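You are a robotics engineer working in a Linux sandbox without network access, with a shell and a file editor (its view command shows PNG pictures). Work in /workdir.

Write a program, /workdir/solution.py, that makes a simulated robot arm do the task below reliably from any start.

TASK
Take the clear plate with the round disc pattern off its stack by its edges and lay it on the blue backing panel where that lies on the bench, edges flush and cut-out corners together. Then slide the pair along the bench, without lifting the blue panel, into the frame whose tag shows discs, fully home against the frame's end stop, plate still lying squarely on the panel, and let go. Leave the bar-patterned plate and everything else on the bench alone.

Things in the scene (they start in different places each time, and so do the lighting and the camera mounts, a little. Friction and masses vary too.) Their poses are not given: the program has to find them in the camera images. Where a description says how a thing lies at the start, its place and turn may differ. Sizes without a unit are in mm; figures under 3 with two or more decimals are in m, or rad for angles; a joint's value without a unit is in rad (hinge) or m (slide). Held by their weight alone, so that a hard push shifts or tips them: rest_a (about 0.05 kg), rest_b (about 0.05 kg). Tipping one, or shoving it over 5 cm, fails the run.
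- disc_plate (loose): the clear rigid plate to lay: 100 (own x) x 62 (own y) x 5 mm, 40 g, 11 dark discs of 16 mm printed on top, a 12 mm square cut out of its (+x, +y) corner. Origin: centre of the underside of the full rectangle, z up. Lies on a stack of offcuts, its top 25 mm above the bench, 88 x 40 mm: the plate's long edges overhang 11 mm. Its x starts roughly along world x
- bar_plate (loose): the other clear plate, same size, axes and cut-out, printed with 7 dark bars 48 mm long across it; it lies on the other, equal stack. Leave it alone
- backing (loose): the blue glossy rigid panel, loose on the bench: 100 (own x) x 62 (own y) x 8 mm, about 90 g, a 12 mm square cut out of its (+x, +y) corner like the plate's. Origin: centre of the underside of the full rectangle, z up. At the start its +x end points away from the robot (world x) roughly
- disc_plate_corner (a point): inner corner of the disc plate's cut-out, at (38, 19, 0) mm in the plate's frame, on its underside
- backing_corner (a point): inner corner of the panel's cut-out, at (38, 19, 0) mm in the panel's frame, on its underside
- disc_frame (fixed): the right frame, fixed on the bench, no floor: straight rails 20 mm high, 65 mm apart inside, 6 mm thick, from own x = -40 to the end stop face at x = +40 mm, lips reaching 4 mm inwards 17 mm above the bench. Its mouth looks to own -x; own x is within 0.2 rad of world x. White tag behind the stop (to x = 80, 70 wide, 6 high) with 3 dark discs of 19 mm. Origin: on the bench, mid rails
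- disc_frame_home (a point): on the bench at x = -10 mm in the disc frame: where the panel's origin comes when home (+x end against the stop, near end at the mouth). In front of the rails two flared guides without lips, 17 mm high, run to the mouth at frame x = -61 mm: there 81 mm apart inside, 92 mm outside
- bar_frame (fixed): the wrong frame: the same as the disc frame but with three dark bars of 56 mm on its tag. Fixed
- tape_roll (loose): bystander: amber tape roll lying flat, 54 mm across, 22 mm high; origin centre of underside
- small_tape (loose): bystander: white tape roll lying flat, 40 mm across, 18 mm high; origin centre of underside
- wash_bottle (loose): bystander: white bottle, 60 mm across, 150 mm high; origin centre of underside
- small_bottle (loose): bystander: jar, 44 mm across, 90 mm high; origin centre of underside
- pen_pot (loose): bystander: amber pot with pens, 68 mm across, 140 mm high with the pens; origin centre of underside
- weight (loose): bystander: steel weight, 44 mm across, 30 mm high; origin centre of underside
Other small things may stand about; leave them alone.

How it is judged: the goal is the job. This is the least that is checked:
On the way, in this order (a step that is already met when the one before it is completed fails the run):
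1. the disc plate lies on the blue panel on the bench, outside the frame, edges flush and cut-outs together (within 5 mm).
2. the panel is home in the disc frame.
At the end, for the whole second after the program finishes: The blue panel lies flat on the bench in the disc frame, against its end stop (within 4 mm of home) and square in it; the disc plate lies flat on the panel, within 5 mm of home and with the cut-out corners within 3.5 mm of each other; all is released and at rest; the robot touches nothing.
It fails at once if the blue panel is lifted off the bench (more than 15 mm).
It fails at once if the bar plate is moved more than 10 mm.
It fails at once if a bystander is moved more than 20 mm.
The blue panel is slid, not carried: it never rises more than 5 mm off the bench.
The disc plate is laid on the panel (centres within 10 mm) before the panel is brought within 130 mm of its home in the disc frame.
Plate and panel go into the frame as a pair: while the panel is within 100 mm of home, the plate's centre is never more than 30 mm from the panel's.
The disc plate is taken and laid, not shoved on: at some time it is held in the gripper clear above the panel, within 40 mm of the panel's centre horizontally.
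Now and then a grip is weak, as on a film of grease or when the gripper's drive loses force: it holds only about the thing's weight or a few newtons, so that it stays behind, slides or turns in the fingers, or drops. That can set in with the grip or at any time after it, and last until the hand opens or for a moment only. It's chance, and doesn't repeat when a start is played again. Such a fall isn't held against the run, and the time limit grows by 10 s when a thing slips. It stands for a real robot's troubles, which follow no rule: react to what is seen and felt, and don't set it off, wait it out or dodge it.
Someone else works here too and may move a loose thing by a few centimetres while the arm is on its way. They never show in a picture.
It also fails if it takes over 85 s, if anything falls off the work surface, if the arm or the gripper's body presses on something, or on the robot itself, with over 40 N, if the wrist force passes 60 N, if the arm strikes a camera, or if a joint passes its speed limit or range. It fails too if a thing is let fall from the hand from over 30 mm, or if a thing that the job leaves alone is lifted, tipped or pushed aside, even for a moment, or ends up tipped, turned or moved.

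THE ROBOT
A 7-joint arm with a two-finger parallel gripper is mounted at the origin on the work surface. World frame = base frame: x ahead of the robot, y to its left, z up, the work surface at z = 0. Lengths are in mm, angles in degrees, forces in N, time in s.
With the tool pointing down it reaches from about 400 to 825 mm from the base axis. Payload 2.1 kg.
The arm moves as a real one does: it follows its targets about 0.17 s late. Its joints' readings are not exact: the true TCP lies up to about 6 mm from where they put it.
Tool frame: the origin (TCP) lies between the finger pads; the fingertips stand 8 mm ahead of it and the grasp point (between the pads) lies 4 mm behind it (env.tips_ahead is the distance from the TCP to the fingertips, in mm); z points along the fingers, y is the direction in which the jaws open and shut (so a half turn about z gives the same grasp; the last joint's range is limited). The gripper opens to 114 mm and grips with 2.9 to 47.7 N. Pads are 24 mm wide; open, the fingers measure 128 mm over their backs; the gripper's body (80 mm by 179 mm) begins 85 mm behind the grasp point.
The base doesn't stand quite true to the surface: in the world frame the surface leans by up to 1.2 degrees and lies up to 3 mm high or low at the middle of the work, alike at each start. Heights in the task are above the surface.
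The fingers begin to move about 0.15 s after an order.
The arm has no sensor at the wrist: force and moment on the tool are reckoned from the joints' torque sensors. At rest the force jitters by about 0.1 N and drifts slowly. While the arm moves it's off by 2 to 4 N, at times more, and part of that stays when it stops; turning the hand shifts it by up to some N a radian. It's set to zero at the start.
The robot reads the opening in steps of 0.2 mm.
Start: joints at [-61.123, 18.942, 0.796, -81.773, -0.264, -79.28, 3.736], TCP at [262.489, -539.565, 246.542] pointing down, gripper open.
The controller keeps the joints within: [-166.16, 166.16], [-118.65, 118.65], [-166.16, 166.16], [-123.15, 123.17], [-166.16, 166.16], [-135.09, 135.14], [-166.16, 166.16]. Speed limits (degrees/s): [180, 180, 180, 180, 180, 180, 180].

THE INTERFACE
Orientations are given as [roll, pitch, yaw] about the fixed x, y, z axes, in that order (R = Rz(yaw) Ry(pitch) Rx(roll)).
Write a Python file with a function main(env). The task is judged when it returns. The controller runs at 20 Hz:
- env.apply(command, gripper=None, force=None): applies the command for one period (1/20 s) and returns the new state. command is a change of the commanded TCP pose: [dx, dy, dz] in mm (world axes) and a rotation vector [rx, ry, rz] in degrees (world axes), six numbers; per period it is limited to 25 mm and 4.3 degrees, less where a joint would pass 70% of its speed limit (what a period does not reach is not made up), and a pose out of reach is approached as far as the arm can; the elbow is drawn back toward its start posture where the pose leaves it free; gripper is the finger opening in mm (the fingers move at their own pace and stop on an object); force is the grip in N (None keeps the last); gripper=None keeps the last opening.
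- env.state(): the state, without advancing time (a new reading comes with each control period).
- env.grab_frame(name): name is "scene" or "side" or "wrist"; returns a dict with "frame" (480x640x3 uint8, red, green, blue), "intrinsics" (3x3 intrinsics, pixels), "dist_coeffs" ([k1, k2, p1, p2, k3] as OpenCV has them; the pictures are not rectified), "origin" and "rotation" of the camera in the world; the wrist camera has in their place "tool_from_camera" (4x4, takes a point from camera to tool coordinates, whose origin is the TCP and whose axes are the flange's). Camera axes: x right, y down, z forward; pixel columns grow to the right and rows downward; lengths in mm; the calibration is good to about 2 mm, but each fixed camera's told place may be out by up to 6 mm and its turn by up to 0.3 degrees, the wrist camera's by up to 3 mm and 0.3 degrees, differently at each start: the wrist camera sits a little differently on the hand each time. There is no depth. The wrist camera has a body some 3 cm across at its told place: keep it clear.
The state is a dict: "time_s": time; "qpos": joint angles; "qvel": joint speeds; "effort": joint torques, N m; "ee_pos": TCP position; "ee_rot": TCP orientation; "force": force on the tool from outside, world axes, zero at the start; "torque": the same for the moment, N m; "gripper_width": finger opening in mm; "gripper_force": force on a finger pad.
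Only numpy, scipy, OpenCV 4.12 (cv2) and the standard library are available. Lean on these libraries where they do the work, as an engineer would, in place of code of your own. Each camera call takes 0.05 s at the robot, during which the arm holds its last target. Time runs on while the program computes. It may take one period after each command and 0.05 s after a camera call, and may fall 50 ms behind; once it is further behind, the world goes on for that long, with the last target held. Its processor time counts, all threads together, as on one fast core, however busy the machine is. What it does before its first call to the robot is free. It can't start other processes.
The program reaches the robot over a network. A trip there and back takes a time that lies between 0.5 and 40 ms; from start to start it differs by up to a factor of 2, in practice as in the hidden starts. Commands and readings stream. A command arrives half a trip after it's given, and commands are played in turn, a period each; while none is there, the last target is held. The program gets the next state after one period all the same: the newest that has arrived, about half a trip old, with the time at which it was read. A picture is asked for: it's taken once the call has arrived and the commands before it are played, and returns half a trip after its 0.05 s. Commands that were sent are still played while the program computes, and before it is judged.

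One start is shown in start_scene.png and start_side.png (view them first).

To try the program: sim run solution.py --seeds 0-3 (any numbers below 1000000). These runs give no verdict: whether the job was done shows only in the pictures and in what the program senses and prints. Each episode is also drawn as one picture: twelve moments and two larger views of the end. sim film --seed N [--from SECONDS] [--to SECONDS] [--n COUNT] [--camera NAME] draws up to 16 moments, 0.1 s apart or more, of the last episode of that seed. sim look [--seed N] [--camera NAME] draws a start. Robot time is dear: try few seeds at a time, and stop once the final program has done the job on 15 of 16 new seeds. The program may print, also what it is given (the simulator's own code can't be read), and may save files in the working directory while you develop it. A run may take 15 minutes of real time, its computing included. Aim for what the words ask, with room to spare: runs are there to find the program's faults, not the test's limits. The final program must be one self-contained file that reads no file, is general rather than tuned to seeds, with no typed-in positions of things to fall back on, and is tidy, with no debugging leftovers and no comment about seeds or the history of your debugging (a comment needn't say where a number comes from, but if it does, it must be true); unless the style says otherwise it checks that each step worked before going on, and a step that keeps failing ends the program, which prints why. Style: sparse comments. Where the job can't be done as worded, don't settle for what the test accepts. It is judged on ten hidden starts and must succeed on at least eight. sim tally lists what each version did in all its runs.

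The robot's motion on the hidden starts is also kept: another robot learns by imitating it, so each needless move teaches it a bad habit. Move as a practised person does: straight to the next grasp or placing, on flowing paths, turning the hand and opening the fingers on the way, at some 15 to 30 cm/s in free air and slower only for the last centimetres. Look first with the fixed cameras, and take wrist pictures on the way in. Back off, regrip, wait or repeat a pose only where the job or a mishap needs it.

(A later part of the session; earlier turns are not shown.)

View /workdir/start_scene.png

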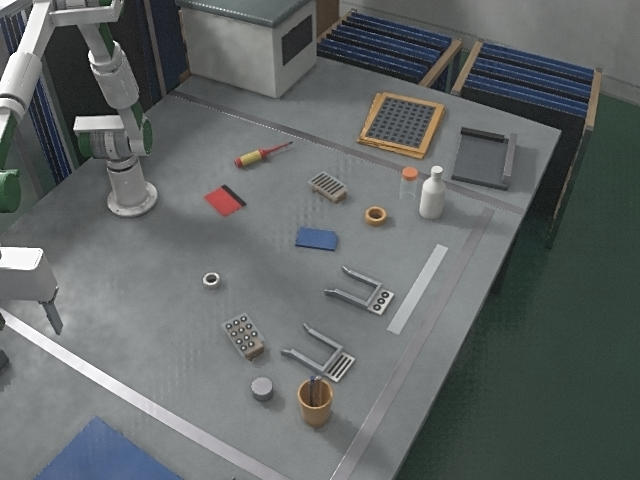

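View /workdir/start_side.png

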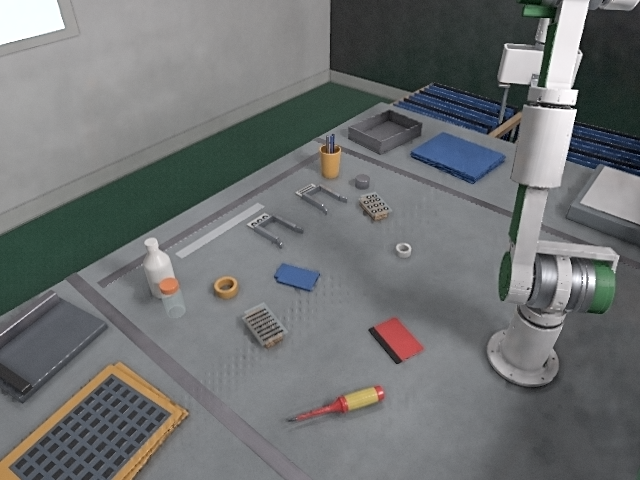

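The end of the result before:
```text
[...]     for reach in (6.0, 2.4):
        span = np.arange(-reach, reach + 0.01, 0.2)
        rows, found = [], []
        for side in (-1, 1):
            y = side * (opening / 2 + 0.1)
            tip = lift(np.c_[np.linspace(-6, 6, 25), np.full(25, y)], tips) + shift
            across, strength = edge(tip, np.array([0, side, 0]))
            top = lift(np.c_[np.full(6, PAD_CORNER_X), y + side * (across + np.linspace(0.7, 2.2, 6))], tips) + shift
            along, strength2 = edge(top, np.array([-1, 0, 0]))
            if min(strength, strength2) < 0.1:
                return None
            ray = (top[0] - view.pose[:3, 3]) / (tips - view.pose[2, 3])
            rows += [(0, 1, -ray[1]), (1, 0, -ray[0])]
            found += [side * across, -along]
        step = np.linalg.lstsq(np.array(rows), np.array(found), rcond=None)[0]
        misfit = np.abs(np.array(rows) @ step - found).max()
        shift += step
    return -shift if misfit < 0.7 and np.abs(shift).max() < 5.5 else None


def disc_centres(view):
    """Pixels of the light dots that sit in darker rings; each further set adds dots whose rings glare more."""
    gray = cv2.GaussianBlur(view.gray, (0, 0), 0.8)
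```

```bash
cd /workdir && md5sum solution.py && sim run solution.py --seeds 600-603 | sed 's/(forces smoothed.*limit)//' | grep -v -e drawn -e printed
```

```bash
cd /workdir && sed -n 420,900p solution.py
```

```bash
cd /workdir && sed -n 900,1410p solution.py
```

```text
a6d9818ad59df0799a8763b1a076dbb6  solution.py
seed 600: ran (11.95 s, 0.88 s of it while the program computed)
  peaks : {'wrist_N': 8.86, 'joint_speed': 0.43}
    stopped: there is no free way to slide the pair into the frame
seed 601: ran (23.92 s, 0.9 s of it while the program computed)
  peaks : {'wrist_N': 8.55, 'joint_speed': 0.28}
    done: the pair is home in the disc frame
seed 602: ran (15.12 s, 1.16 s of it while the program computed)
  peaks : {'wrist_N': 8.33, 'joint_speed': 0.21}
    done: the pair is home in the disc frame
seed 603: ran (14.5 s, 0.8 s of it while the program computed)
  peaks : {'wrist_N': 8.39, 'joint_speed': 0.31}
    done: the pair is home in the disc frame
4 run
```

```text
    gray = cv2.GaussianBlur(view.gray, (0, 0), 0.8)
    small = gray.astype(np.uint8)
    kernel = np.ones((19, 19), np.uint8)
    low, high = cv2.erode(small, kernel), cv2.dilate(small, kernel)
    found = np.zeros((0, 2))
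    for share, contrast, dimmer in ((0.5, 22, 0.87), (0.72, 14, 0.92), (0.86, 14, 0.94)):
        light = (small > cv2.addWeighted(low, 1 - share, high, share, 0)) & (high - low > contrast)
        _, _, stats, centres = cv2.connectedComponentsWithStats(light.astype(np.uint8), connectivity=4)
        w, h, area = stats[:, 2:].T
        keep = (area > 25) & (area < 450) & (area > 0.62 * w * h) & (w < 1.6 * h) & (h < 1.6 * w)
        keep &= np.all(np.linalg.norm(centres[:, None] - found, axis=-1) > 6, 1)
        if keep.any():
            centres, radius = centres[keep], np.sqrt(area[keep] / np.pi)
            ring = remap(gray, centres[:, None] + 1.7 * radius[:, None, None] * circle(0, 0, 1))
            found = np.vstack([found, centres[ring.max(1) < dimmer * remap(gray, centres[:, None])[:, 0]]])
            yield found


def fit_plate(view, pixels, z, yaw):
    if not 9 <= len(pixels) <= 40:
        return None
    seen = view.cast(pixels, z) @ (1, 1j)
    model = DISCS @ (1, 1j)
    i, j = np.nonzero(np.abs(np.abs(seen[:, None] - seen) - 19) < 5)
    m, n = np.nonzero(np.abs(model[:, None] - model + 18.6j) < 0.1)
    if not len(i):
        return None
    turn = ((seen[j] - seen[i])[:, None] / (model[n] - model[m]))[..., None]
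    guesses = (seen[i, None, None] + turn * (model - model[m, None])).reshape(-1, len(model))
    ahead = (turn.ravel() / np.exp(1j * np.radians(yaw))).real > -0.2
    guesses = guesses[ahead]  # nine of the discs look the same after a half turn
    gaps = np.abs(guesses[..., None] - seen)
    points = lift(DISCS, PRINT_H)
    for best in np.argsort(np.minimum(gaps.min(-1), 9).sum(-1))[:3]:
        match, good = gaps[best].argmin(-1), gaps[best].min(-1) < 8
        while len(set(match[good])) >= max(9, good.sum()):
            obj, img = points[good], pixels[match[good]]
            _, rvec, tvec = cv2.solvePnP(obj, img, view.K, view.dist, flags=cv2.SOLVEPNP_SQPNP)
            rvec, tvec = cv2.solvePnPRefineLM(obj, img, view.K, view.dist, rvec, tvec)
            T = rigid(tvec[:, 0])
            T[:3, :3] = cv2.Rodrigues(rvec)[0]
            T = view.pose @ T
            errors = np.abs(view.project(carry(T, obj)) - img).max(1)
            if errors.max() < 1.0:
                return T
            good[np.flatnonzero(good)[errors.argmax()]] = False
    return None


def find_plate(view, z, yaw):
    """The disc plate's full pose from its print, which is expected near height z and heading yaw, or None."""
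    fits = (fit_plate(view, pixels, z, yaw) for pixels in disc_centres(view))
    return next((T for T in fits if T is not None), None)


def edge_samples(segments, spacing):
    """Points along the segments, and the normals to their right."""
    points, normals = [], []
    for a, b in segments:
        length = np.linalg.norm(b - a)
        t = np.linspace(1.5, length - 1.5, max(2, int(length / spacing))) / length
        points.append(a + t[:, None] * (b - a))
        normals.append(np.tile((b - a)[::-1] * (1, -1) / length, (len(t), 1)))
    return np.concatenate(points), np.concatenate(normals)


def sides(shape):
    return list(zip(shape, np.roll(shape, -1, 0)))


PANEL_EDGE = edge_samples(sides(OUTLINE), 2.0)


def behind_discs(view, points, plate):
    camera = carry(inv(plate), view.pose[:3, 3])
    rays = carry(inv(plate), points) - camera
    hits = camera[:2] + rays[:, :2] * ((PRINT_H - camera[2]) / rays[:, 2:])
    return np.linalg.norm(hits[:, None] - DISCS, axis=-1).min(1) < 9


def fit_panel(view, blue, flat, z, plate, frame):
    flat = np.array(flat, float)
    for reach in (6.0, 3.0, 1.6, 1.6):
        xy, normal = place(flat, PANEL_EDGE[0]), place((0, 0, flat[2]), PANEL_EDGE[1])
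        facing = np.sum((view.pose[:2, 3] - xy) * normal, 1)
        points = lift(xy, np.where(facing > 0, z, z + PANEL_H))
        offsets = np.linspace(-reach, reach, 25)
        inward, strength = steepest(view.sample(blue, points[:, None] - offsets[:, None] * lift(normal, 0.0)[:, None]),
                                    offsets)
        usable = view.sees(points, 8)
        if plate is not None:
            usable &= ~behind_discs(view, points, plate)
        x, y = place(relative(frame, (0, 0, 0)), xy).T
        usable &= (strength > 0.012) & ~((np.abs(x) < 43) & (np.abs(np.abs(y) - 32) < 7))
        if usable.sum() < 30:
            return None
        arm = xy - flat[:2]
        J = np.c_[normal, np.radians(arm[:, 0] * normal[:, 1] - arm[:, 1] * normal[:, 0]),
                  facing / (view.pose[2, 3] - points[:, 2]) * -1]
        step = np.zeros(4)
        for scale in (reach, reach / 2, reach / 4):
            weight = usable / (1 + ((J @ step + inward) / scale) ** 2) ** 2
            step = np.linalg.solve((J.T * weight) @ J + 0.05 * np.eye(4), -(J.T * weight) @ inward)
        flat += step[:3]
        z += step[3]
    fits = usable & (np.abs(J @ step + inward) < 0.6)
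    front, rear, left, right = (np.sum(fits & (PANEL_EDGE[1] @ n > 0.9)) for n in ((1, 0), (-1, 0), (0, 1), (0, -1)))
    return (flat, z) if fits.sum() > 0.6 * usable.sum() and front + rear >= 12 and min(left, right) >= 4 else None


def find_panel(view, flat, z, plate, frame):
    """The panel's flat pose and the bench height under it, searched around a guess, or None."""
    blue = view.blueness()
    found = fit_panel(view, blue, flat, z, plate, frame)
    if found is None:
        around = Grid(flat[0] - 130, flat[0] + 130, flat[1] - 130, flat[1] + 130, BENCH.step)
        scores = PANEL.scores(view.top_down(blue, around, z + PANEL_H), 0.01)
        guess, score = peak(scores, PANEL.yaws, around)
        found = fit_panel(view, blue, guess, z, plate, frame) if score > 0.35 else None
    return found


def frame_edges():
    rail = [((-40, 28.5), (40, 28.5)), ((-40, 38.5), (46, 38.5)), ((-40, 28.5), (-40, 38.5)),
            ((40, 0), (40, 28)), ((46, 0), (46, 38))]
    guide = [(GUIDE[0] + (-1, 0.4), GUIDE[1]), (GUIDE[1], GUIDE[2]), (GUIDE[2], GUIDE[3] + (-3, 1.1))]
    points, normals = [], []
    for segments, z in ((rail, RAIL_H), (guide, GUIDE_H)):
        p, n = edge_samples([np.array(s, float) * (1, side) for s in segments for side in (1, -1)], 2.5)
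        points.append(lift(p, z))
        normals.append(n)
    return np.concatenate(points), np.concatenate(normals)


FRAME_EDGE = frame_edges()


def find_frame(view, flat, z, doubt):
    """The frame's flat pose from the top edges of its rails and guides, searched `doubt` around a guess, or None."""
    points, normals = FRAME_EDGE
    shown = view.sees(lift(place(flat, points), z + points[:, 2]), 10)
    if min(np.sum(shown & (side * points[:, 1] > 0) & (points[:, 2] == RAIL_H)) for side in (1, -1)) < 5:
        return None
    shown &= (points[:, 0] < -30) | (np.arange(len(points)) % 2 == 0)
    points, normals = points[shown], normals[shown]
    pivot = np.r_[points[:, 0].mean(), 0]
    image = cv2.GaussianBlur(np.log(view.gray + 10), (0, 0), 0.7)
    span = np.arange(-doubt - 6, doubt + 6, 0.2)
    lines = place(flat, points[:, None, :2] + span[:, None] * normals[:, None])
    edges = np.tanh(np.abs(np.gradient(view.sample(image, lift(lines, z + points[:, 2:])), 0.2, axis=1)) / 0.16)
    arm = points[:, :2] - pivot
    J = np.c_[normals, np.radians(arm[:, 0] * normals[:, 1] - arm[:, 1] * normals[:, 0])]
    best = np.zeros(3)
    for reach, step in ((doubt, 1.0), (0.9, 0.3)):
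        moves, turns = np.arange(-reach, reach + 0.01, step), np.arange(-4, 4.01) * step * 0.8
        trials = best + np.stack(np.meshgrid(moves, moves, turns), -1).reshape(-1, 3)
        index = np.einsum("ik,jk->ij", trials / 0.2, J) + (0.5 - span[0] / 0.2)
        index = np.clip(index.astype(np.int32), 0, len(span) - 1) + len(span) * np.arange(len(points))
        score = gaussian_filter1d(edges, 2.5 * step, axis=1).take(index).mean(1)
        best = trials[score.argmax()]
    if score.max() < edges.mean() + 0.33:
        return None
    return flat_of(level(flat) @ level(np.r_[pivot + best[:2], best[2]]) @ level(np.r_[-pivot, 0]))


# ---------------------------------------------------------------- path of the pair over the bench

GATE_X = -110.0  # the pair is in line with the rails from here on, where there is room for that
RAIL_X = -90.0  # its front reaches the rails
RELEASE_X = -80.0  # of the hand, whose fingers have to open outside the mouth
PINCH_AT, REAR_PINCH_AT = -10.0, -28.0  # the second is for a slanted entry, past a thing in front of the mouth
TURN_ARM = 0.9  # mm of path that a degree of turning counts for
ROOM, LEAST_ROOM = 24.0, 4.0
NEAREST = 380.0  # to the robot's base
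SLIDE_SPEED, ENTRY_SPEED = 170.0, 42.0
AROUND_FRAME = Grid(-110, 120, -90, 90, 0.5)
FRAME_GAP = AROUND_FRAME.distance(AROUND_FRAME.draw(FRAME_WALLS))


def frame_risk():
    """Rises from 0 to 1 towards the disc frame's walls; the room asked for narrows towards the rails."""
    x, y = AROUND_FRAME.xy[..., 0], np.abs(AROUND_FRAME.xy[..., 1])
    room = np.minimum(1.5 + 0.33 * np.maximum(-40 - x, 0) + 1.5 * np.maximum(y - 38, 0), 18)
    return np.clip(1 - FRAME_GAP / room, 0, 2).astype(np.float32)


FRAME_RISK = frame_risk()


def resample(path, count):
    steps = np.linalg.norm(np.diff(path, axis=0) * (1, 1, TURN_ARM), axis=1)
    along = np.r_[0, np.cumsum(steps + 1e-9)]
    return np.column_stack([np.interp(np.linspace(0, along[-1], count), along, c) for c in path.T]), along[-1]


class Planner:
    """Finds flat poses of the pinched pair, in the frame's coordinates, that lead into the frame's mouth.

    A path is an elastic band that obstacles push aside, tried from several first guesses.
    """

    def __init__(self, survey, frame, along):
        self.survey, self.frame = survey, frame
        self.end = np.array([RELEASE_X - along, 0, 0])
        self.slanted = along == REAR_PINCH_AT
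        self.count = 60 if self.slanted else 40
        self.rim = np.vstack([edge_samples(sides(OUTLINE), 4.0 if self.slanted else 7.0)[0], OUTLINE])
        self.fingers = np.array([(along + x, y) for x in (-12, -4, 4, 12) for y in (-38.5, -34, 34, 38.5)])
        first, second = (np.diff(np.eye(self.count), n, axis=0) for n in (1, 2))
        self.stiffness = np.kron(first.T @ first + 14 * second.T @ second, np.diag([1, 1, TURN_ARM ** 2]))

    def clutter(self, path):
        """Distances from the pair's rim, which can pass under the bar plate, and from the fingers to other things."""
        return np.concatenate([BENCH.read(gap, place(self.frame, place(path, points))) for gap, points in
                               ((self.survey.low_gap, self.rim), (self.survey.gap, self.fingers))], -1)

    def walls(self, path, image=FRAME_GAP):
        return AROUND_FRAME.read(image, place(path, np.vstack([self.rim, self.fingers])))

    def risks(self, path):
        return 16 * np.maximum(np.maximum(1 - self.clutter(path) / ROOM, 0), self.walls(path, FRAME_RISK)) ** 2

    def relax(self, path):
        free = np.arange(3, 3 * (self.count - 2))
        damping, r = 1.0, self.risks(path)
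        cost = path.ravel() @ self.stiffness @ path.ravel() + np.sum(r * r)
        for _ in range(25):
            J = (self.risks(path + 0.3 * np.eye(3)[:, None]) - r) / 0.3
            heading = np.gradient(path, axis=0)
            heading /= np.linalg.norm(heading, axis=1, keepdims=True) + 1e-9
            spaced = 300 * self.slanted * heading[:, None] * heading[..., None]  # or the poses shun a narrow pass
            H = self.stiffness + block_diag(*(np.einsum("inp,jnp->nij", J, J) + spaced + damping * np.eye(3)))
            slope = self.stiffness @ path.ravel() + np.einsum("inp,np->ni", J, r).ravel()
            trial = path.copy()
            trial.ravel()[free] -= np.clip(np.linalg.solve(H[np.ix_(free, free)], slope[free]), -12, 12)
            trial_r = self.risks(trial)
            trial_cost = trial.ravel() @ self.stiffness @ trial.ravel() + np.sum(trial_r ** 2)
            if trial_cost >= cost:
                damping = 6 * damping + 0.1
                continue
            settled = damping < 0.1 and cost - trial_cost < 0.003 * cost
            path, r, cost, damping = trial, trial_r, trial_cost, damping / 4
            if settled:
                break
        return cost, path

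    def routes(self, start, goals):
        """Roomy ways over a coarse lattice of poses from the start to each goal, without their ends."""
        step = np.array([12.0, 12.0, 20.0])
        low, high = (-300, min(start[1], 0) - 144, -40), (max(start[0], -100) + 24, max(start[1], 0) + 144, 41)
        poses = np.stack(np.meshgrid(*map(np.arange, low, high, step)), -1).reshape(-1, 3)
        room = np.minimum(self.clutter(poses), self.walls(poses)).min(1)
        cramped = (room < 0) | (np.linalg.norm(place(self.frame, poses[:, :2]), axis=1) < NEAREST)
        cost = 1 + 20 * np.maximum(1 - room / 16, 0) ** 2 + 200 * cramped
        lattice = KDTree(poses / step)
        i, j = lattice.query_pairs(1.5, output_type="ndarray").T
        lengths = np.linalg.norm((poses[i] - poses[j]) * (1, 1, TURN_ARM), axis=1)
        graph = csr_matrix((lengths * (cost[i] + cost[j]), (i, j)), (len(poses),) * 2)
        _, before = csgraph.dijkstra(graph, False, lattice.query(start / step)[1], return_predecessors=True)
        for goal in goals:
            nodes = [lattice.query(goal / step)[1]]
            while before[nodes[-1]] >= 0:
                nodes.append(before[nodes[-1]])
            yield poses[nodes[-2:0:-1]]

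    def guesses(self, start):
        """Corners of first paths; each ends in line with the rails."""
        x, y, yaw = start
        side = np.array([1, np.sign(y), np.sign(y)])
        if not self.slanted:
            yield [(min(x, -130), y, yaw / 2), (-130, 0, 0), (GATE_X, 0, 0)]
            ways = [[(-122, 0, 0), (GATE_X, 0, 0)], [(-110, 0, 0), (RAIL_X - 5, 0, 0)],
                    [(-130, 40, -35), (RAIL_X - 5, 0, 0)]]
        elif x > -125 and abs(y) < 25:
            yield [(x - 2.5, y, yaw), self.end]
            return
        else:
            ways = [[(-150, 115, -40), (-110, 45, -40), (-88, 6, -10)],
                    [(-125, 115, -70), (-102, 45, -80), (-82, 12, -35)],
                    [(-125, 125, 30), (-97, 50, 90), (-98, 5, 90), (-84, -12, 40)]]  # the last goes in tail first
            ways = [[*way, (-68, 0, 0), self.end] for way in ways]
        for way, route in zip(ways, self.routes(start, [way[0] * side for way in ways])):
            yield [*route, *(way * side)]

    def plan(self, start, least):
        """The path and the speed limits along it, or None."""
        if not self.slanted and RAIL_X - 12 < start[0] < 0 and abs(start[1]) < 8 and abs(start[2]) < 8:
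            return np.vstack([start, np.linspace((start[0] - 6, 0, 0), self.end, 11)]), np.full(12, ENTRY_SPEED)
        pushing_fingers = place(self.end, edge_samples(sides(box(-79, -50, -27, 27)), 6.0)[0])
        if BENCH.read(self.survey.gap, place(self.frame, pushing_fingers)).min() < LEAST_ROOM:
            return None
        plans = []
        for *corners, last in self.guesses(start):
            path, _ = resample(np.array([start, *corners, np.subtract(last, (2.5, 0, 0))], float), self.count - 1)
            cost, path = self.relax(np.vstack([path, last]))
            fine = resample(path, 150)[0]
            clutter, walls = self.clutter(fine).min(1), self.walls(fine).min(1)
            if clutter.min() > min(clutter[0] - 1, least) and walls.min() > min(walls[0] - 1, 0):
                plans.append((cost, path))
                if clutter.min() > min(clutter[0] - 2, 14):
                    break
        if not plans:
            return None
        path = min(plans, key=lambda plan: plan[0])[1]
        room = np.minimum(self.clutter(path), self.walls(path)).min(1)
        if self.slanted:
            return path, np.clip(4 * room + 6, ENTRY_SPEED * 0.6, SLIDE_SPEED)
        entry = np.linspace(path[-1], self.end, 11)[1:]
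        room = np.r_[room, np.clip(RAIL_X - 7 - entry[:, 0], 0, room[-1])]
        return np.vstack([path, entry]), np.clip(6 * room + 16, ENTRY_SPEED, SLIDE_SPEED)


def schedule(poses, limits):
    """Times for a path of flat poses: within the speed limits, gentle in the bends, from rest to rest."""
    count, accel = 200, 330.0
    fine, length = resample(np.array(poses), count)
    fine[1:-1] = gaussian_filter1d(fine, 2, axis=0, mode="nearest")[1:-1]
    step = length / (count - 1)
    heading = np.gradient(fine * (1, 1, TURN_ARM), step, axis=0)
    bend = gaussian_filter1d(np.linalg.norm(np.gradient(heading, step, axis=0), axis=1)[5:-5], 4)
    steps = np.linalg.norm(np.diff(poses, axis=0) * (1, 1, TURN_ARM), axis=1)
    speed = np.interp(np.arange(count) * step, np.r_[0, np.cumsum(steps)], limits)
    speed = np.minimum(speed, np.sqrt(250 / (np.pad(bend, 5, "edge") + 1e-6)))
    speed = np.minimum(speed, 45 * TURN_ARM / (np.abs(heading[:, 2]) + 1e-6))
    speed[[0, -1]] = 0
    apart = step * np.abs(np.arange(count)[:, None] - np.arange(count))
    speed = np.sqrt((speed ** 2 + 2 * accel * apart).min(1))
    return np.r_[0, np.cumsum(2 * step / (speed[1:] + speed[:-1]))], fine


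# ---------------------------------------------------------------- the arm

PERIOD = 0.05
START = (262.489, -539.565, 246.542)  # the commanded TCP at the start, to which commands add up
WRIST, SHOULDER, FOLDED = 300.0, 230.0, 447.0  # rough arm model: TCP to wrist, shoulder height, least span
DEADLINE = 82.0
UP = np.array([0, 0, 1.0, 0, 0, 0])
FLAT = [0, 1, 5]


def wrist_span(poses):
    poses = np.atleast_2d(poses)
    axis = Rotation.from_euler("xyz", poses[:, 3:], degrees=True).apply((0, 0, 1))
    return np.linalg.norm(poses[:, :3] + WRIST * axis - (0, 0, SHOULDER), axis=1)


def glide(u, ramp=0.5):
    """Progress of a move that speeds up and slows down smoothly, each over the share `ramp` of its time."""
    def covered(s):
        w = np.minimum(s, ramp)
        return (w - ramp / np.pi * np.sin(np.pi * w / ramp)) / 2 + s - w
    return np.where(u < 0.5, covered(u), 1 - ramp - covered(1 - u)) / (1 - ramp)


class Stroke:
    """One smooth piece of motion; strokes that overlap in time add up to a flowing path."""

    def __init__(self, start, duration, shape):
        self.start, self.duration, self.shape = start, duration, shape

    @property
    def end(self):
        return self.start + self.duration

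    def at(self, t):
        return self.shape(min(max((t - self.start) / self.duration, 0.0), 1.0))


class Arm:
    def __init__(self, env):
        self.env = env
        self.state = env.state()
        self.sent = np.r_[START, 0, 0, self.pose[5]]
        self.base = self.sent.copy()
        self.strokes = []
        self.clock = 0.0
        self.ticked = self.state["time_s"]
        self.order = {}
        self.trim = np.zeros(6)
        self.pace = 1.0
        self.moving = False

    @property
    def pose(self):
        return hand_pose(rigid(self.state["ee_pos"], self.state["ee_rot"]))

    @property
    def force(self):
        return np.array(self.state["force"], float)

    @property
    def width(self):
        return self.state["gripper_width"]

    @property
    def goal(self):
        return self.base + sum(s.shape(1.0) for s in self.strokes)

    @property
    def remaining(self):
        return max([s.end - self.clock for s in self.strokes], default=0.0)

    def fingers(self, opening, force=None):
        self.order = {"gripper": opening, "force": force}

    def add(self, duration, shape, delay=0.0):
        self.strokes.append(Stroke(self.clock + max(delay, 0.0), duration, shape))
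        return self.strokes[-1]

    def move(self, change, duration, delay=0.0, ramp=0.5):
        change = np.array(change, float)
        return self.add(duration, lambda u: change * glide(u, ramp), delay)

    def travel(self, goal, speed, delay=0.0):
        """A straight move, bowed outwards where it would pass too near the base."""
        start = self.goal
        change = goal - start
        cruise = max(np.linalg.norm(change[:3]) / speed, np.abs(change[3:]).max() / 55)
        ramp = np.clip(np.sqrt(0.55 * cruise), 0.15, 0.55)
        duration = max(cruise, ramp) + ramp
        middle = (start + goal)[:2]
        outward = np.r_[middle / np.linalg.norm(middle), 0, 0, 0, 0]
        s = np.linspace(0, 1, 15)[:, None]
        least = min(FOLDED + 6, wrist_span([start, goal]).min() - 2)
        bow = next((b for b in range(0, 200, 5)
                    if wrist_span(start + s * change + 4 * s * (1 - s) * b * outward).min() > least), 200)

        def shape(u):
            s = glide(u, ramp / duration)
            return s * change + 4 * s * (1 - s) * bow * outward
        return self.add(duration, shape, delay)

    def drop(self, stroke):
        self.base = self.base + stroke.at(self.clock)
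        self.strokes = [s for s in self.strokes if s is not stroke]

    def halt(self, where=None):
        self.base = self.sent.copy() if where is None else where
        self.strokes, self.trim, self.pace = [], np.zeros(6), 1.0

    def tick(self):
        """Send one period's command. Time lost to pictures is made up, so the motion keeps its pace."""
        now = self.env.state()["time_s"]
        if now > DEADLINE:
            raise Stop("time has run out")
        self.clock += self.pace * (np.clip(now - self.ticked, PERIOD, 0.12) if self.moving else PERIOD)
        self.ticked = now
        for stroke in [s for s in self.strokes if s.end <= self.clock]:
            self.drop(stroke)
        self.moving = any(s.start < self.clock for s in self.strokes)
        change = self.base + self.trim + sum(s.at(self.clock) for s in self.strokes) - self.sent
        target = self.sent + change / max(1, np.linalg.norm(change[:3]) / 24, np.linalg.norm(change[3:]) / 4)
        turn = Rotation.from_matrix((hand_matrix(target) @ inv(hand_matrix(self.sent)))[:3, :3])
        self.state = self.env.apply(np.r_[(target - self.sent)[:3], turn.as_rotvec(degrees=True)], **self.order)
        self.sent, self.order = target, {}

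    def until(self, done, timeout):
        end = self.clock + timeout
        while not done() and self.clock < end:
            self.tick()
        return done()

    def finish(self, settle=0.0):
        self.until(lambda: False, self.remaining + settle)

    def shoot(self):
        """A wrist picture and the hand's pose at the moment it was taken."""
        self.state = self.env.state()
        before, t0 = self.pose, self.state["time_s"]
        shot = self.env.grab_frame("wrist")
        self.state = self.env.state()
        share = np.clip(1 - 0.052 / max(self.state["time_s"] - t0, 1e-3), 0, 1)
        return shot, hand_matrix(before + share * (self.pose - before))


# ---------------------------------------------------------------- the job

WIDTH = 62.0
OPEN, AJAR, PUSHING = 76.0, 70.0, 40.0
HOLD_N, PINCH_N, PRESS_N = 20.0, 12.0, 1.5
PAD = 12.0
```

```text
PAD = 12.0
CARRY_H = 50.0
TIPS_OVER_UNDERSIDE, TIPS_OVER_BENCH = 1.8, 3.9
CORNER = np.array([(38.0, 19.0)])
BODY = lift(edge_samples(sides(box(-40, 40, -90, 90)), 12.0)[0], -89.0)  # the gripper body's lower rim


class Job:
    def __init__(self, env):
        self.tips = env.tips_ahead
        opening = env.state()["gripper_width"]
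        shots = [env.grab_frame(name) for name in ("scene", "side", "wrist")]
        self.survey = Survey(shots[:2])
        self.mount, self.mount_errors = np.eye(4), []
        self.calibrate(shots[2], opening)
        self.arm = Arm(env)
        self.offsets = {}  # from the fixed cameras' coordinates to the arm's, by the thing that showed it
        self.bench = 0.0
        self.plate = level(self.survey.plate, STACK_H)
        self.panel = self.survey.panel
        self.frame_seen, self.frame_sure = None, False
        self.in_hand = None
        self.looked = -1.0

    # ---- knowledge

    def likely_offsets(self):
        """Plate and panel agree on the offset unless one has been moved; then the likelier comes first."""
        found = list(self.offsets.values())
        if len(found) == 2 and np.linalg.norm(found[0] - found[1]) < 8:
            return [np.mean(found, 0)]
        return [o for o in found if np.linalg.norm(o) < 25] or [np.zeros(3)]

    @property
    def offset(self):
        return self.likely_offsets()[0]

    @property
    def frame(self):
        return self.survey.frame + self.offset if self.frame_seen is None else self.frame_seen

    @property
    def frame_on_map(self):
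        return np.r_[self.survey.frame[:2], self.frame[2]]

    def calibrate(self, shot, opening):
        error = mount_error(shot, opening, self.tips)
        if error is not None:
            self.mount_errors.append(error)
            self.mount = rigid(np.median(self.mount_errors, 0))

    def look(self, plate_z):
        """Take a wrist picture and find the plate in it."""
        shot, self.hand = self.arm.shoot()
        self.looked = self.arm.clock
        if abs(self.arm.width - OPEN) < 0.5:
            self.calibrate(shot, self.arm.width)
        self.view = View(shot, self.hand @ self.mount @ np.array(shot["tool_from_camera"], float))
        self.plate_seen = find_plate(self.view, plate_z + PLATE_H, flat_of(self.plate)[2])
        if self.plate_seen is None:
            return False
        flat = tilt_of(self.plate_seen) < 2.5
        self.plate = level(flat_of(self.plate_seen), self.plate_seen[2, 3]) if flat else self.plate_seen
        return True

    def see_panel(self):
        found = find_panel(self.view, self.panel, self.bench, self.plate_seen, self.frame)
        if found is not None:
            self.panel, self.bench = found
        return found is not None

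    def see_frame(self):
        """Refine the frame's pose. A sighting from the side, made in passing, may be some millimetres out."""
        first = self.frame_seen is None
        for guess in [self.survey.frame + o for o in self.likely_offsets()] if first else [self.frame_seen]:
            found = find_frame(self.view, guess, self.bench, 11 if first else 4 if self.frame_sure else 8)
            if found is not None:
                aside = abs(relative(found, flat_of(self.hand))[1])
                self.frame_seen = found if aside < 30 else (found + guess) / 2
                self.frame_sure = aside < 12
                return True
        return False

    def due(self, interval):
        return self.arm.clock - self.looked >= interval

    def misfit(self):
        """How far the plate is from lying flush on the panel."""
        ends = np.vstack([CORNER, -CORNER])
        apart = carry(self.plate, lift(ends, 0.0)) - lift(place(self.panel, ends), self.bench + PANEL_H)
        return max(np.linalg.norm(apart[:, :2], axis=1).max(), np.abs(apart[:, 2]).max())

    def flush(self):
        return self.misfit() < 4 and abs(flat_of(self.plate)[2] - self.panel[2]) < 1.5

    def between_rails(self):
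        x, y, yaw = relative(self.frame, self.panel)
        return RELEASE_X - PINCH_AT - 7 < x < 0 and abs(y) < 8 and abs(yaw) < 10

    def at_edges(self, thing, height, pitch, along=0.0):
        """The hand pose astride a thing, with the fingertips' lowest corner `height` above its underside."""
        p = np.radians(pitch)
        return hand_pose(thing @ rigid((along, 0, height + self.tips * np.cos(p) + PAD * abs(np.sin(p))),
                                       (0, pitch, 0)) @ DOWN)

    def tip_corners(self, hand, opening):
        return carry(hand, lift(np.vstack(both_sides(box(-PAD, PAD, opening / 2, opening / 2 + 7))), self.tips))

    def lean_for(self, things):
        """The least forward lean of the hand that lets the arm reach in to all of these."""
        for pitch in range(0, 21, 2):
            if wrist_span([self.at_edges(T, 1.0, pitch) for T in things]).min() > FOLDED:
                return pitch
        raise Stop("the work lies too near the robot's base")

    # ---- motions

    def come_down(self, aim, sight, hover, speed, check=lambda: None):
        """Fly to aim() and sink onto it in one move, steering by the pictures that sight() takes on the way in."""
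        arm = self.arm
        if np.linalg.norm((aim() - arm.goal)[:2]) < 8 and np.abs(aim() - arm.goal)[3:].max() < 8:
            hover = np.clip((arm.goal - aim())[2], 10, hover)
        top = aim() + hover * UP
        rise = top[2] - arm.goal[2]
        lifted = arm.move(rise * UP, 0.3 + rise / 130).end if rise > 8 else arm.clock
        flight = arm.travel(top, speed, 0.22 + rise / 400 if rise > 8 else 0.0)
        sink_time = 0.4 + hover / 100
        sink = arm.move(-hover * UP, sink_time, flight.end - arm.clock - 0.42 * sink_time)
        seen, misses, calm = False, 0, arm.force
        while arm.remaining > 0:
            if not seen:
                sink.start = max(sink.start, arm.clock + 0.13)
            arm.tick()
            check()
            if arm.clock < sink.start:
                calm += 0.4 * (arm.force - calm)
            elif arm.force[2] - calm[2] > 8:
                arm.halt(arm.pose + UP)
                raise Mishap("the hand met something on its way down")
            closing_in = arm.clock > lifted and np.linalg.norm((arm.pose - top)[:2]) < 100 and arm.remaining > 0.1
            if not (closing_in and self.due(0.3 if seen else 0.2)):
                continue
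            if not sight():
                misses += not seen and arm.clock > flight.end
                if misses > 2:
                    raise Mishap("the wrist camera does not show what the hand is going to")
                continue
            seen = True
            change = aim() - arm.goal
            size = np.linalg.norm(change[:2]) + np.abs(change[3:]).max()
            if size > 6 and arm.clock > sink.start:
                arm.drop(sink)
                sink = arm.move(-hover * UP, sink_time, 0.0)
                change = aim() - arm.goal
                sink.start += 0.3
            fix = arm.move(change, np.clip(arm.remaining, 0.15, 0.3 + size / 110))
            if size > 6:
                sink.start = max(sink.start, fix.end - 0.42 * sink_time)

    def feel(self, direction, speed, limit, newtons):
        """Creep on from the present move until something resists; stop there."""
        arm = self.arm
        arm.move(limit * np.r_[direction, 0, 0, 0], limit / speed, ramp=0.05)
        calm = arm.force @ direction
        touched = arm.until(lambda: calm - arm.force @ direction > newtons, arm.remaining + 0.2)
        ahead = (arm.sent - arm.pose)[:3] @ direction
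        arm.halt(arm.sent - ahead * np.r_[direction, 0, 0, 0])
        return touched

    def grip(self, newtons, what):
        arm = self.arm
        arm.fingers(WIDTH - 14, newtons)
        arm.tick()
        arm.until(lambda: arm.width < WIDTH + 1.5, 0.9)
        arm.until(lambda: arm.state["gripper_force"] > 0.6 * newtons, 0.09)
        if abs(arm.width - WIDTH) > 3:
            raise Mishap(f"the fingers did not close on {what}")

    def let_go(self, opening):
        self.arm.fingers(opening)
        self.arm.tick()

    def check_held(self):
        if self.arm.width < WIDTH - 4:
            raise Mishap("the fingers lost their hold")

    # ---- steps

    def plate_grasp(self, pitch, along):
        on_panel = abs(self.plate[2, 3] - self.bench - PANEL_H) < 3
        overshoot = 0.0 if on_panel else 1.4  # a long, quick descent ends lower than aimed
        pose = self.at_edges(self.plate, TIPS_OVER_UNDERSIDE + overshoot - 0.035 * abs(pitch), pitch, along)
        lowest = self.tip_corners(hand_matrix(pose), OPEN)[:, 2].min()
        return pose + max(self.bench + 0.8 - lowest, 0) * UP

    def choose_grasp(self):
        """Lean and place along the plate that are within reach and keep the gripper off other things."""
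        offset = self.offset
        nearer = level(self.panel * np.r_[[1 - 20 / np.linalg.norm(self.panel[:2])] * 2, 1], PANEL_H)
        least = self.lean_for([self.plate, nearer])
        height = self.plate[2, 3] - self.bench
        fallen = height < STACK_H - 10 or tilt_of(self.plate) > 1
        if fallen:
            shapes = [place(self.frame - offset, wall) for wall in FRAME_WALLS]
            shapes += [place(self.panel - offset, OUTLINE)] if height < PANEL_H - 2 else []
            gap = np.minimum(self.survey.gap, BENCH.distance(BENCH.draw(shapes)))

        def merit(grasp):
            pitch, along = grasp
            hand = hand_matrix(self.plate_grasp(pitch, along))
            span = wrist_span([self.at_edges(T, 1.0, pitch, along) for T in (self.plate, nearer)]).min()
            room = min(BENCH.read(self.survey.tall_gap, carry(hand, BODY)[:, :2] - offset[:2]).min(), 25)
            if fallen:
                room += 3 * min(BENCH.read(gap, self.tip_corners(hand, OPEN)[:, :2] - offset[:2]).min(), 5)
            return room - 0.2 * (abs(pitch - least) + abs(along)) - 2 * max(FOLDED - span, 0)

        pitches = [least] + [p for p in (-16, -8, 8, 16) if p > least or least == 0]
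        return max(((p, a) for p in pitches for a in (0, -12, 12, -24, 24)), key=merit)

    def take(self):
        arm = self.arm
        pitch, along = self.choose_grasp()

        def aim():
            needed = self.lean_for([self.plate])
            return self.plate_grasp(max(pitch, needed) if needed else pitch, along)

        arm.fingers(OPEN)
        self.come_down(aim, lambda: self.look(self.plate[2, 3]), 50, 290)
        if "plate" not in self.offsets:
            self.offsets["plate"] = (flat_of(self.plate) - self.survey.plate) * (1, 1, 0)
            self.panel = self.survey.panel + self.offset
            self.bench = self.plate[2, 3] - STACK_H
        self.grip(HOLD_N, "the plate")
        self.in_hand = inv(hand_matrix(aim())) @ self.plate

    def lay(self):
        arm = self.arm
        gripped = self.in_hand.copy()

        def aim():
            pose = hand_pose(level(self.panel, self.bench + PANEL_H + 3.1) @ inv(self.in_hand))
            return pose * (1, 1, 1, 0, 1, 1)

        def sight():
            if self.look((hand_matrix(arm.pose) @ self.in_hand)[2, 3]):
                self.in_hand = inv(self.hand) @ self.plate_seen
                slip = inv(gripped) @ self.in_hand
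                if np.linalg.norm(slip[:3, 3]) > 25 or tilt_of(slip) > 30:
                    raise Mishap("the plate slipped in the fingers")
                if tilt_of(slip) < 2:
                    self.in_hand = gripped @ level(flat_of(slip), slip[2, 3])
            return self.see_panel()

        on_panel = np.linalg.norm(self.plate[:2, 3] - self.panel[:2]) < 25 and tilt_of(self.plate) < 5
        self.come_down(aim, sight, 0 if on_panel else CARRY_H - PANEL_H, 250, self.check_held)
        self.offsets.setdefault("panel", (self.panel - self.survey.panel) * (1, 1, 0))
        if not self.feel(-UP[:3], 10, 8, 2.5):
            self.check_held()
            raise Mishap("the plate did not come to rest on the panel")

    def inspect(self):
        """Find plate and panel from where the hand is."""
        if not (self.look(self.bench + PANEL_H) and self.see_panel()):
            return False
        if self.misfit() < 4:
            self.bench = self.plate[2, 3] - PANEL_H  # the print gives the better height
        self.see_frame()
        return True

    def plan(self, along):
        least = LEAST_ROOM if self.frame_sure else 2 * LEAST_ROOM
        return Planner(self.survey, self.frame_on_map, along).plan(relative(self.frame, self.panel), least)

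    def look_at_mouth(self):
        spot = level(self.frame, self.bench) @ rigid((RAIL_X, 0, 0))
        rise = self.arm.move((self.bench + 65 - self.arm.goal[2]) * UP, 0.7, 0.1)
        self.arm.travel(np.r_[spot[:2, 3], self.arm.goal[2], 0, self.lean_for([spot]), self.frame[2]], 250,
                        rise.duration / 2)
        self.arm.finish(0.25)
        self.look(self.bench + PANEL_H)
        if not self.see_frame():
            raise Mishap("the wrist camera does not show the frame's mouth")

    def pinch(self, pitch, along):
        """Take plate and panel together by their sides, low down and square to the plate."""
        arm = self.arm

        def aim():
            pair = level(np.r_[self.panel[:2], flat_of(self.plate)[2]], self.bench)
            return self.at_edges(pair, TIPS_OVER_BENCH - 0.08 * pitch, pitch, along)

        x, y, yaw = relative(self.panel, arm.sent[FLAT])
        if abs(x) < 45 and abs(y) < 3.5 and abs(yaw) < 5 and arm.sent[2] < aim()[2] + 20:
            arm.until(lambda: arm.width > WIDTH + 1, 0.6)
            arm.travel(aim(), 80)
            calm = arm.force[2]
            if arm.until(lambda: arm.force[2] - calm > 5, arm.remaining):
                arm.halt(arm.pose + 4 * UP)
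                raise Mishap("a finger came down on the panel's edge")
        else:
            arm.fingers(OPEN)
            self.come_down(aim, self.inspect, 40, 200)
        self.grip(PINCH_N, "the pair")

    def drag(self, path, limits, along, rest):
        """Draw the pinched pair along the path, pressing it lightly to the bench; False if it catches in the mouth."""
        arm = self.arm
        held = np.array([-along, 0, 0])

        def hand_at(pair, held):
            return flat_of(level(self.frame) @ level(pair) @ inv(level(held)))

        def spread(flat):
            return np.array([flat[0], flat[1], 0, 0, 0, flat[2]])

        poses = np.array([hand_at(p, held) for p in path])
        poses += (arm.sent[FLAT] - poses[0]) * np.linspace(1, 0, len(poses))[:, None]
        times, poses = schedule(poses, limits)
        arm.add(times[-1], lambda u: spread([np.interp(u * times[-1], times, c) for c in (poses - poses[0]).T]))
        calm, self.looked = arm.force[:2], arm.clock
        in_line = path[~path[:, 1:].any(1), 0].min()
        planned = resample(path[np.argmax(limits < 60):] if along == REAR_PINCH_AT else
                           np.array([(in_line - 4, 0, 0), path[-1]]), 300)[0]
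        press, waited, was = PRESS_N, 0, (0.0, 0.0)
        while arm.remaining > 0:
            arm.tick()
            self.check_held()
            arm.base[2] += np.clip(0.025 * (arm.force[2] - rest - press), -0.1, 0.3)
            x, y, yaw = relative(self.frame, flat_of(level(arm.pose[FLAT]) @ level(held)))
            entering = x > RAIL_X - 10 and abs(y) < 8
            if np.linalg.norm(arm.force[:2] - calm) > (7 if entering else 10):
                arm.halt(arm.pose)
                if entering:
                    return False
                raise Mishap("the pair met something on the bench")
            calm = calm + (0.02 if entering else 0.1) * (arm.force[:2] - calm)

            # The base joint sticks when it reverses, so in the mouth the wrist steers the front between the rails.
            nearest = np.linalg.norm(planned - (x, y, yaw - arm.trim[5]), axis=1).argmin()
            _, aside, turned = relative(planned[nearest], (x, y, yaw))
            off = aside + along * np.radians(turned)
            drift, was = (off - was[0]) / max(arm.state["time_s"] - was[1], PERIOD), (off, arm.state["time_s"])
            if nearest > 0 and abs(aside) < 8:
                steer = np.clip(-np.degrees((off + 0.1 * drift) / (50 - along)), -2.5, 2.5)
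                across = (level(self.frame) @ level(planned[nearest]))[:2, 1]
                arm.trim += 0.6 * (spread([*(-0.7 * off * across), steer]) - arm.trim)
            askew = RAIL_X - 12 < x < RAIL_X - 3 and abs(aside + 50 * np.radians(turned)) > 1.2 and waited < 12
            waited += askew
            arm.pace += 0.5 * ((0.15 if askew else 1.0) - arm.pace)

            keen = (not self.frame_sure and x > -165 and abs(y) < 110) or arm.state["gripper_force"] < PINCH_N / 2
            if self.due(0.27 if keen else 0.45) and arm.remaining > 0.3 and self.look(self.bench + PANEL_H):
                self.bench, self.panel = self.plate[2, 3] - PANEL_H, flat_of(self.plate)
                now = relative(flat_of(self.hand), self.panel)
                if abs(now[0] + along) > 6 or abs(now[2]) > 4:
                    raise Mishap("the pair slipped in the fingers")
                if self.see_panel() and np.linalg.norm(self.panel[:2] - self.plate[:2, 3]) > 6:
                    raise Mishap("the panel stays behind the plate")
                self.bench = self.plate[2, 3] - PANEL_H
                if self.tip_corners(self.hand, WIDTH)[:, 2].min() < self.bench + 2.2:
                    press = 0.2
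                if self.see_frame():
                    held = now
                    arm.move(spread(hand_at(path[-1], held) - arm.goal[FLAT]), 0.25)
        arm.halt()
        self.panel = flat_of(level(self.frame) @ level(path[-1]))
        return True

    def slide(self):
        arm = self.arm
        along, plan = PINCH_AT, self.plan(PINCH_AT)
        if plan is None and not self.frame_sure:
            self.look_at_mouth()
            plan = self.plan(along)
        if plan is None:
            along, plan = REAR_PINCH_AT, self.plan(REAR_PINCH_AT)
        if plan is None:
            raise Stop("there is no free way to slide the pair into the frame")
        frame, grasp = level(self.frame, self.bench), rigid((along, 0, 0))
        self.pinch(self.lean_for([frame @ level(pair) @ grasp for pair in plan[0][::3]]), along)
        rest = arm.force[2]
        for _ in range(3):
            if self.drag(*plan, along, rest):
                return
            arm.finish(0.2)
            plan = self.plan(along) if self.inspect() else None
            if plan is None:
                break
        raise Mishap("the pair keeps catching in the frame's mouth")

    def push(self):
        """Push on the near end of the pair with both fingers until it meets the end stop."""
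        arm = self.arm
        clear = min(relative(self.frame, p)[0] for p in (self.panel, flat_of(self.plate))) - 50 - PAD

        def hand_at(x):
            spot = level(self.frame, self.bench) @ rigid((x, 0, 0))
            pitch = self.lean_for([spot])
            return self.at_edges(spot, TIPS_OVER_BENCH - 0.08 * pitch, pitch)

        def depth(pose):
            return relative(self.frame, pose[FLAT])[0]

        def narrow_when_above():
            if arm.pose[2] > start[2] + 12:
                arm.fingers(PUSHING)

        start = hand_at(clear - 4)
        way_back = np.vstack(both_sides(np.linspace((clear - 4 - PAD, OPEN / 2 + 7), (clear + 50, OPEN / 2 + 7), 16)))
        if arm.sent[2] < start[2] + 12 and BENCH.read(self.survey.gap, place(self.frame_on_map, way_back)).min() > 3:
            arm.move((start[2] - arm.goal[2]) * UP, 0.2, 0.05)
            arm.until(lambda: arm.width > WIDTH + 1 or depth(arm.pose) < clear, 0.6)
            arm.travel(start, 170)
            arm.until(lambda: depth(arm.sent) < clear, arm.remaining)
            arm.fingers(PUSHING)
            arm.until(lambda: arm.width < OPEN - 3 and arm.remaining <= 0, 1.0)
        else:
            self.come_down(lambda: start, lambda: True, 35, 200, narrow_when_above)

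        forward = level(self.frame)[:3, 0]
        arm.travel(hand_at(HOME_X - 50 - PAD - 0.5), 80)
        calm, blocked = arm.force, False
        while arm.remaining > 0.11 and not blocked:
            arm.tick()
            felt = arm.force - calm
            arm.base[2] += 0.05 * max(felt[2] - 4, 0)
            blocked = felt @ forward < -8
        if blocked:
            arm.halt(arm.pose)
        else:
            self.feel(forward, 12, 9, 4)
        self.panel = flat_of(level(self.frame) @ rigid((depth(arm.pose) + PAD + 50, 0, 0)))
        arm.move(np.r_[-8 * forward, 0, 0, 0], 0.35)
        arm.move(55 * UP, 0.7, 0.12)
        arm.finish()
        if blocked:
            raise Mishap("the push was blocked short of home")

    def search(self):
        """After a mishap: set down what is held, let go, and find plate and panel again."""
        arm = self.arm
        arm.halt()
        holding = abs(arm.width - WIDTH) < 4 and arm.state["gripper_force"] > 1
        height = arm.pose[2] - self.tips - self.bench
        if holding and height > STACK_H + 4:
            self.feel(-UP[:3], 25, height - 2, 3.5)
        self.let_go(OPEN)
        arm.finish(0.3)
        if self.inspect():
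            return
        for spot in (arm.goal[:2], self.plate[:2, 3]):
            if self.plate_seen is not None:
                return
            rise = arm.move((self.bench + 150 - arm.goal[2]) * UP, 1.0)
            arm.travel(np.r_[spot, arm.goal[2], 0, 0, arm.goal[5]], 200, rise.duration / 2)
            arm.finish(0.2)
            self.inspect()
        if self.plate_seen is None:
            raise Stop("the disc plate is nowhere to be seen")

    def home(self):
        poses = [relative(self.frame, p) for p in (self.panel, flat_of(self.plate))]
        corners = np.linalg.norm(place(self.panel, CORNER) - place(flat_of(self.plate), CORNER))
        return all(-2.2 < x - HOME_X < 4 and abs(y) < 4 for x, y, _ in poses) and corners < 3 and self.misfit() < 4

    def step(self):
        """Do the next thing that the state of the work calls for."""
        pushing = self.between_rails()
        if pushing:
            if self.misfit() > 28:
                raise Stop("the panel is in the frame without the plate on it")
            self.push()
        elif self.flush():
            self.slide()
            self.let_go(OPEN)
        else:
            self.take()
            self.lay()
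            self.let_go(AJAR)
        if not self.inspect():
            raise Mishap("plate and panel were not both to be seen")
        if pushing and not self.home():
            raise Mishap("the pair is not flush and home after the push")

    def run(self):
        mishaps = []
        for _ in range(14):
            try:
                self.step()
            except Mishap as mishap:
                mishaps.append(str(mishap))
                print(f"{self.arm.state['time_s']:.1f} s: {mishap}")
                if mishaps.count(str(mishap)) > 3:
                    raise Stop(f"it keeps going wrong: {mishap}")
                self.search()
            if self.home():
                return
        raise Stop("the pair does not come to lie flush and home")


def main(env):
    try:
        Job(env).run()
        print("done: the pair is home in the disc frame")
    except Stop as stop:
        print(f"stopped: {stop}")
```

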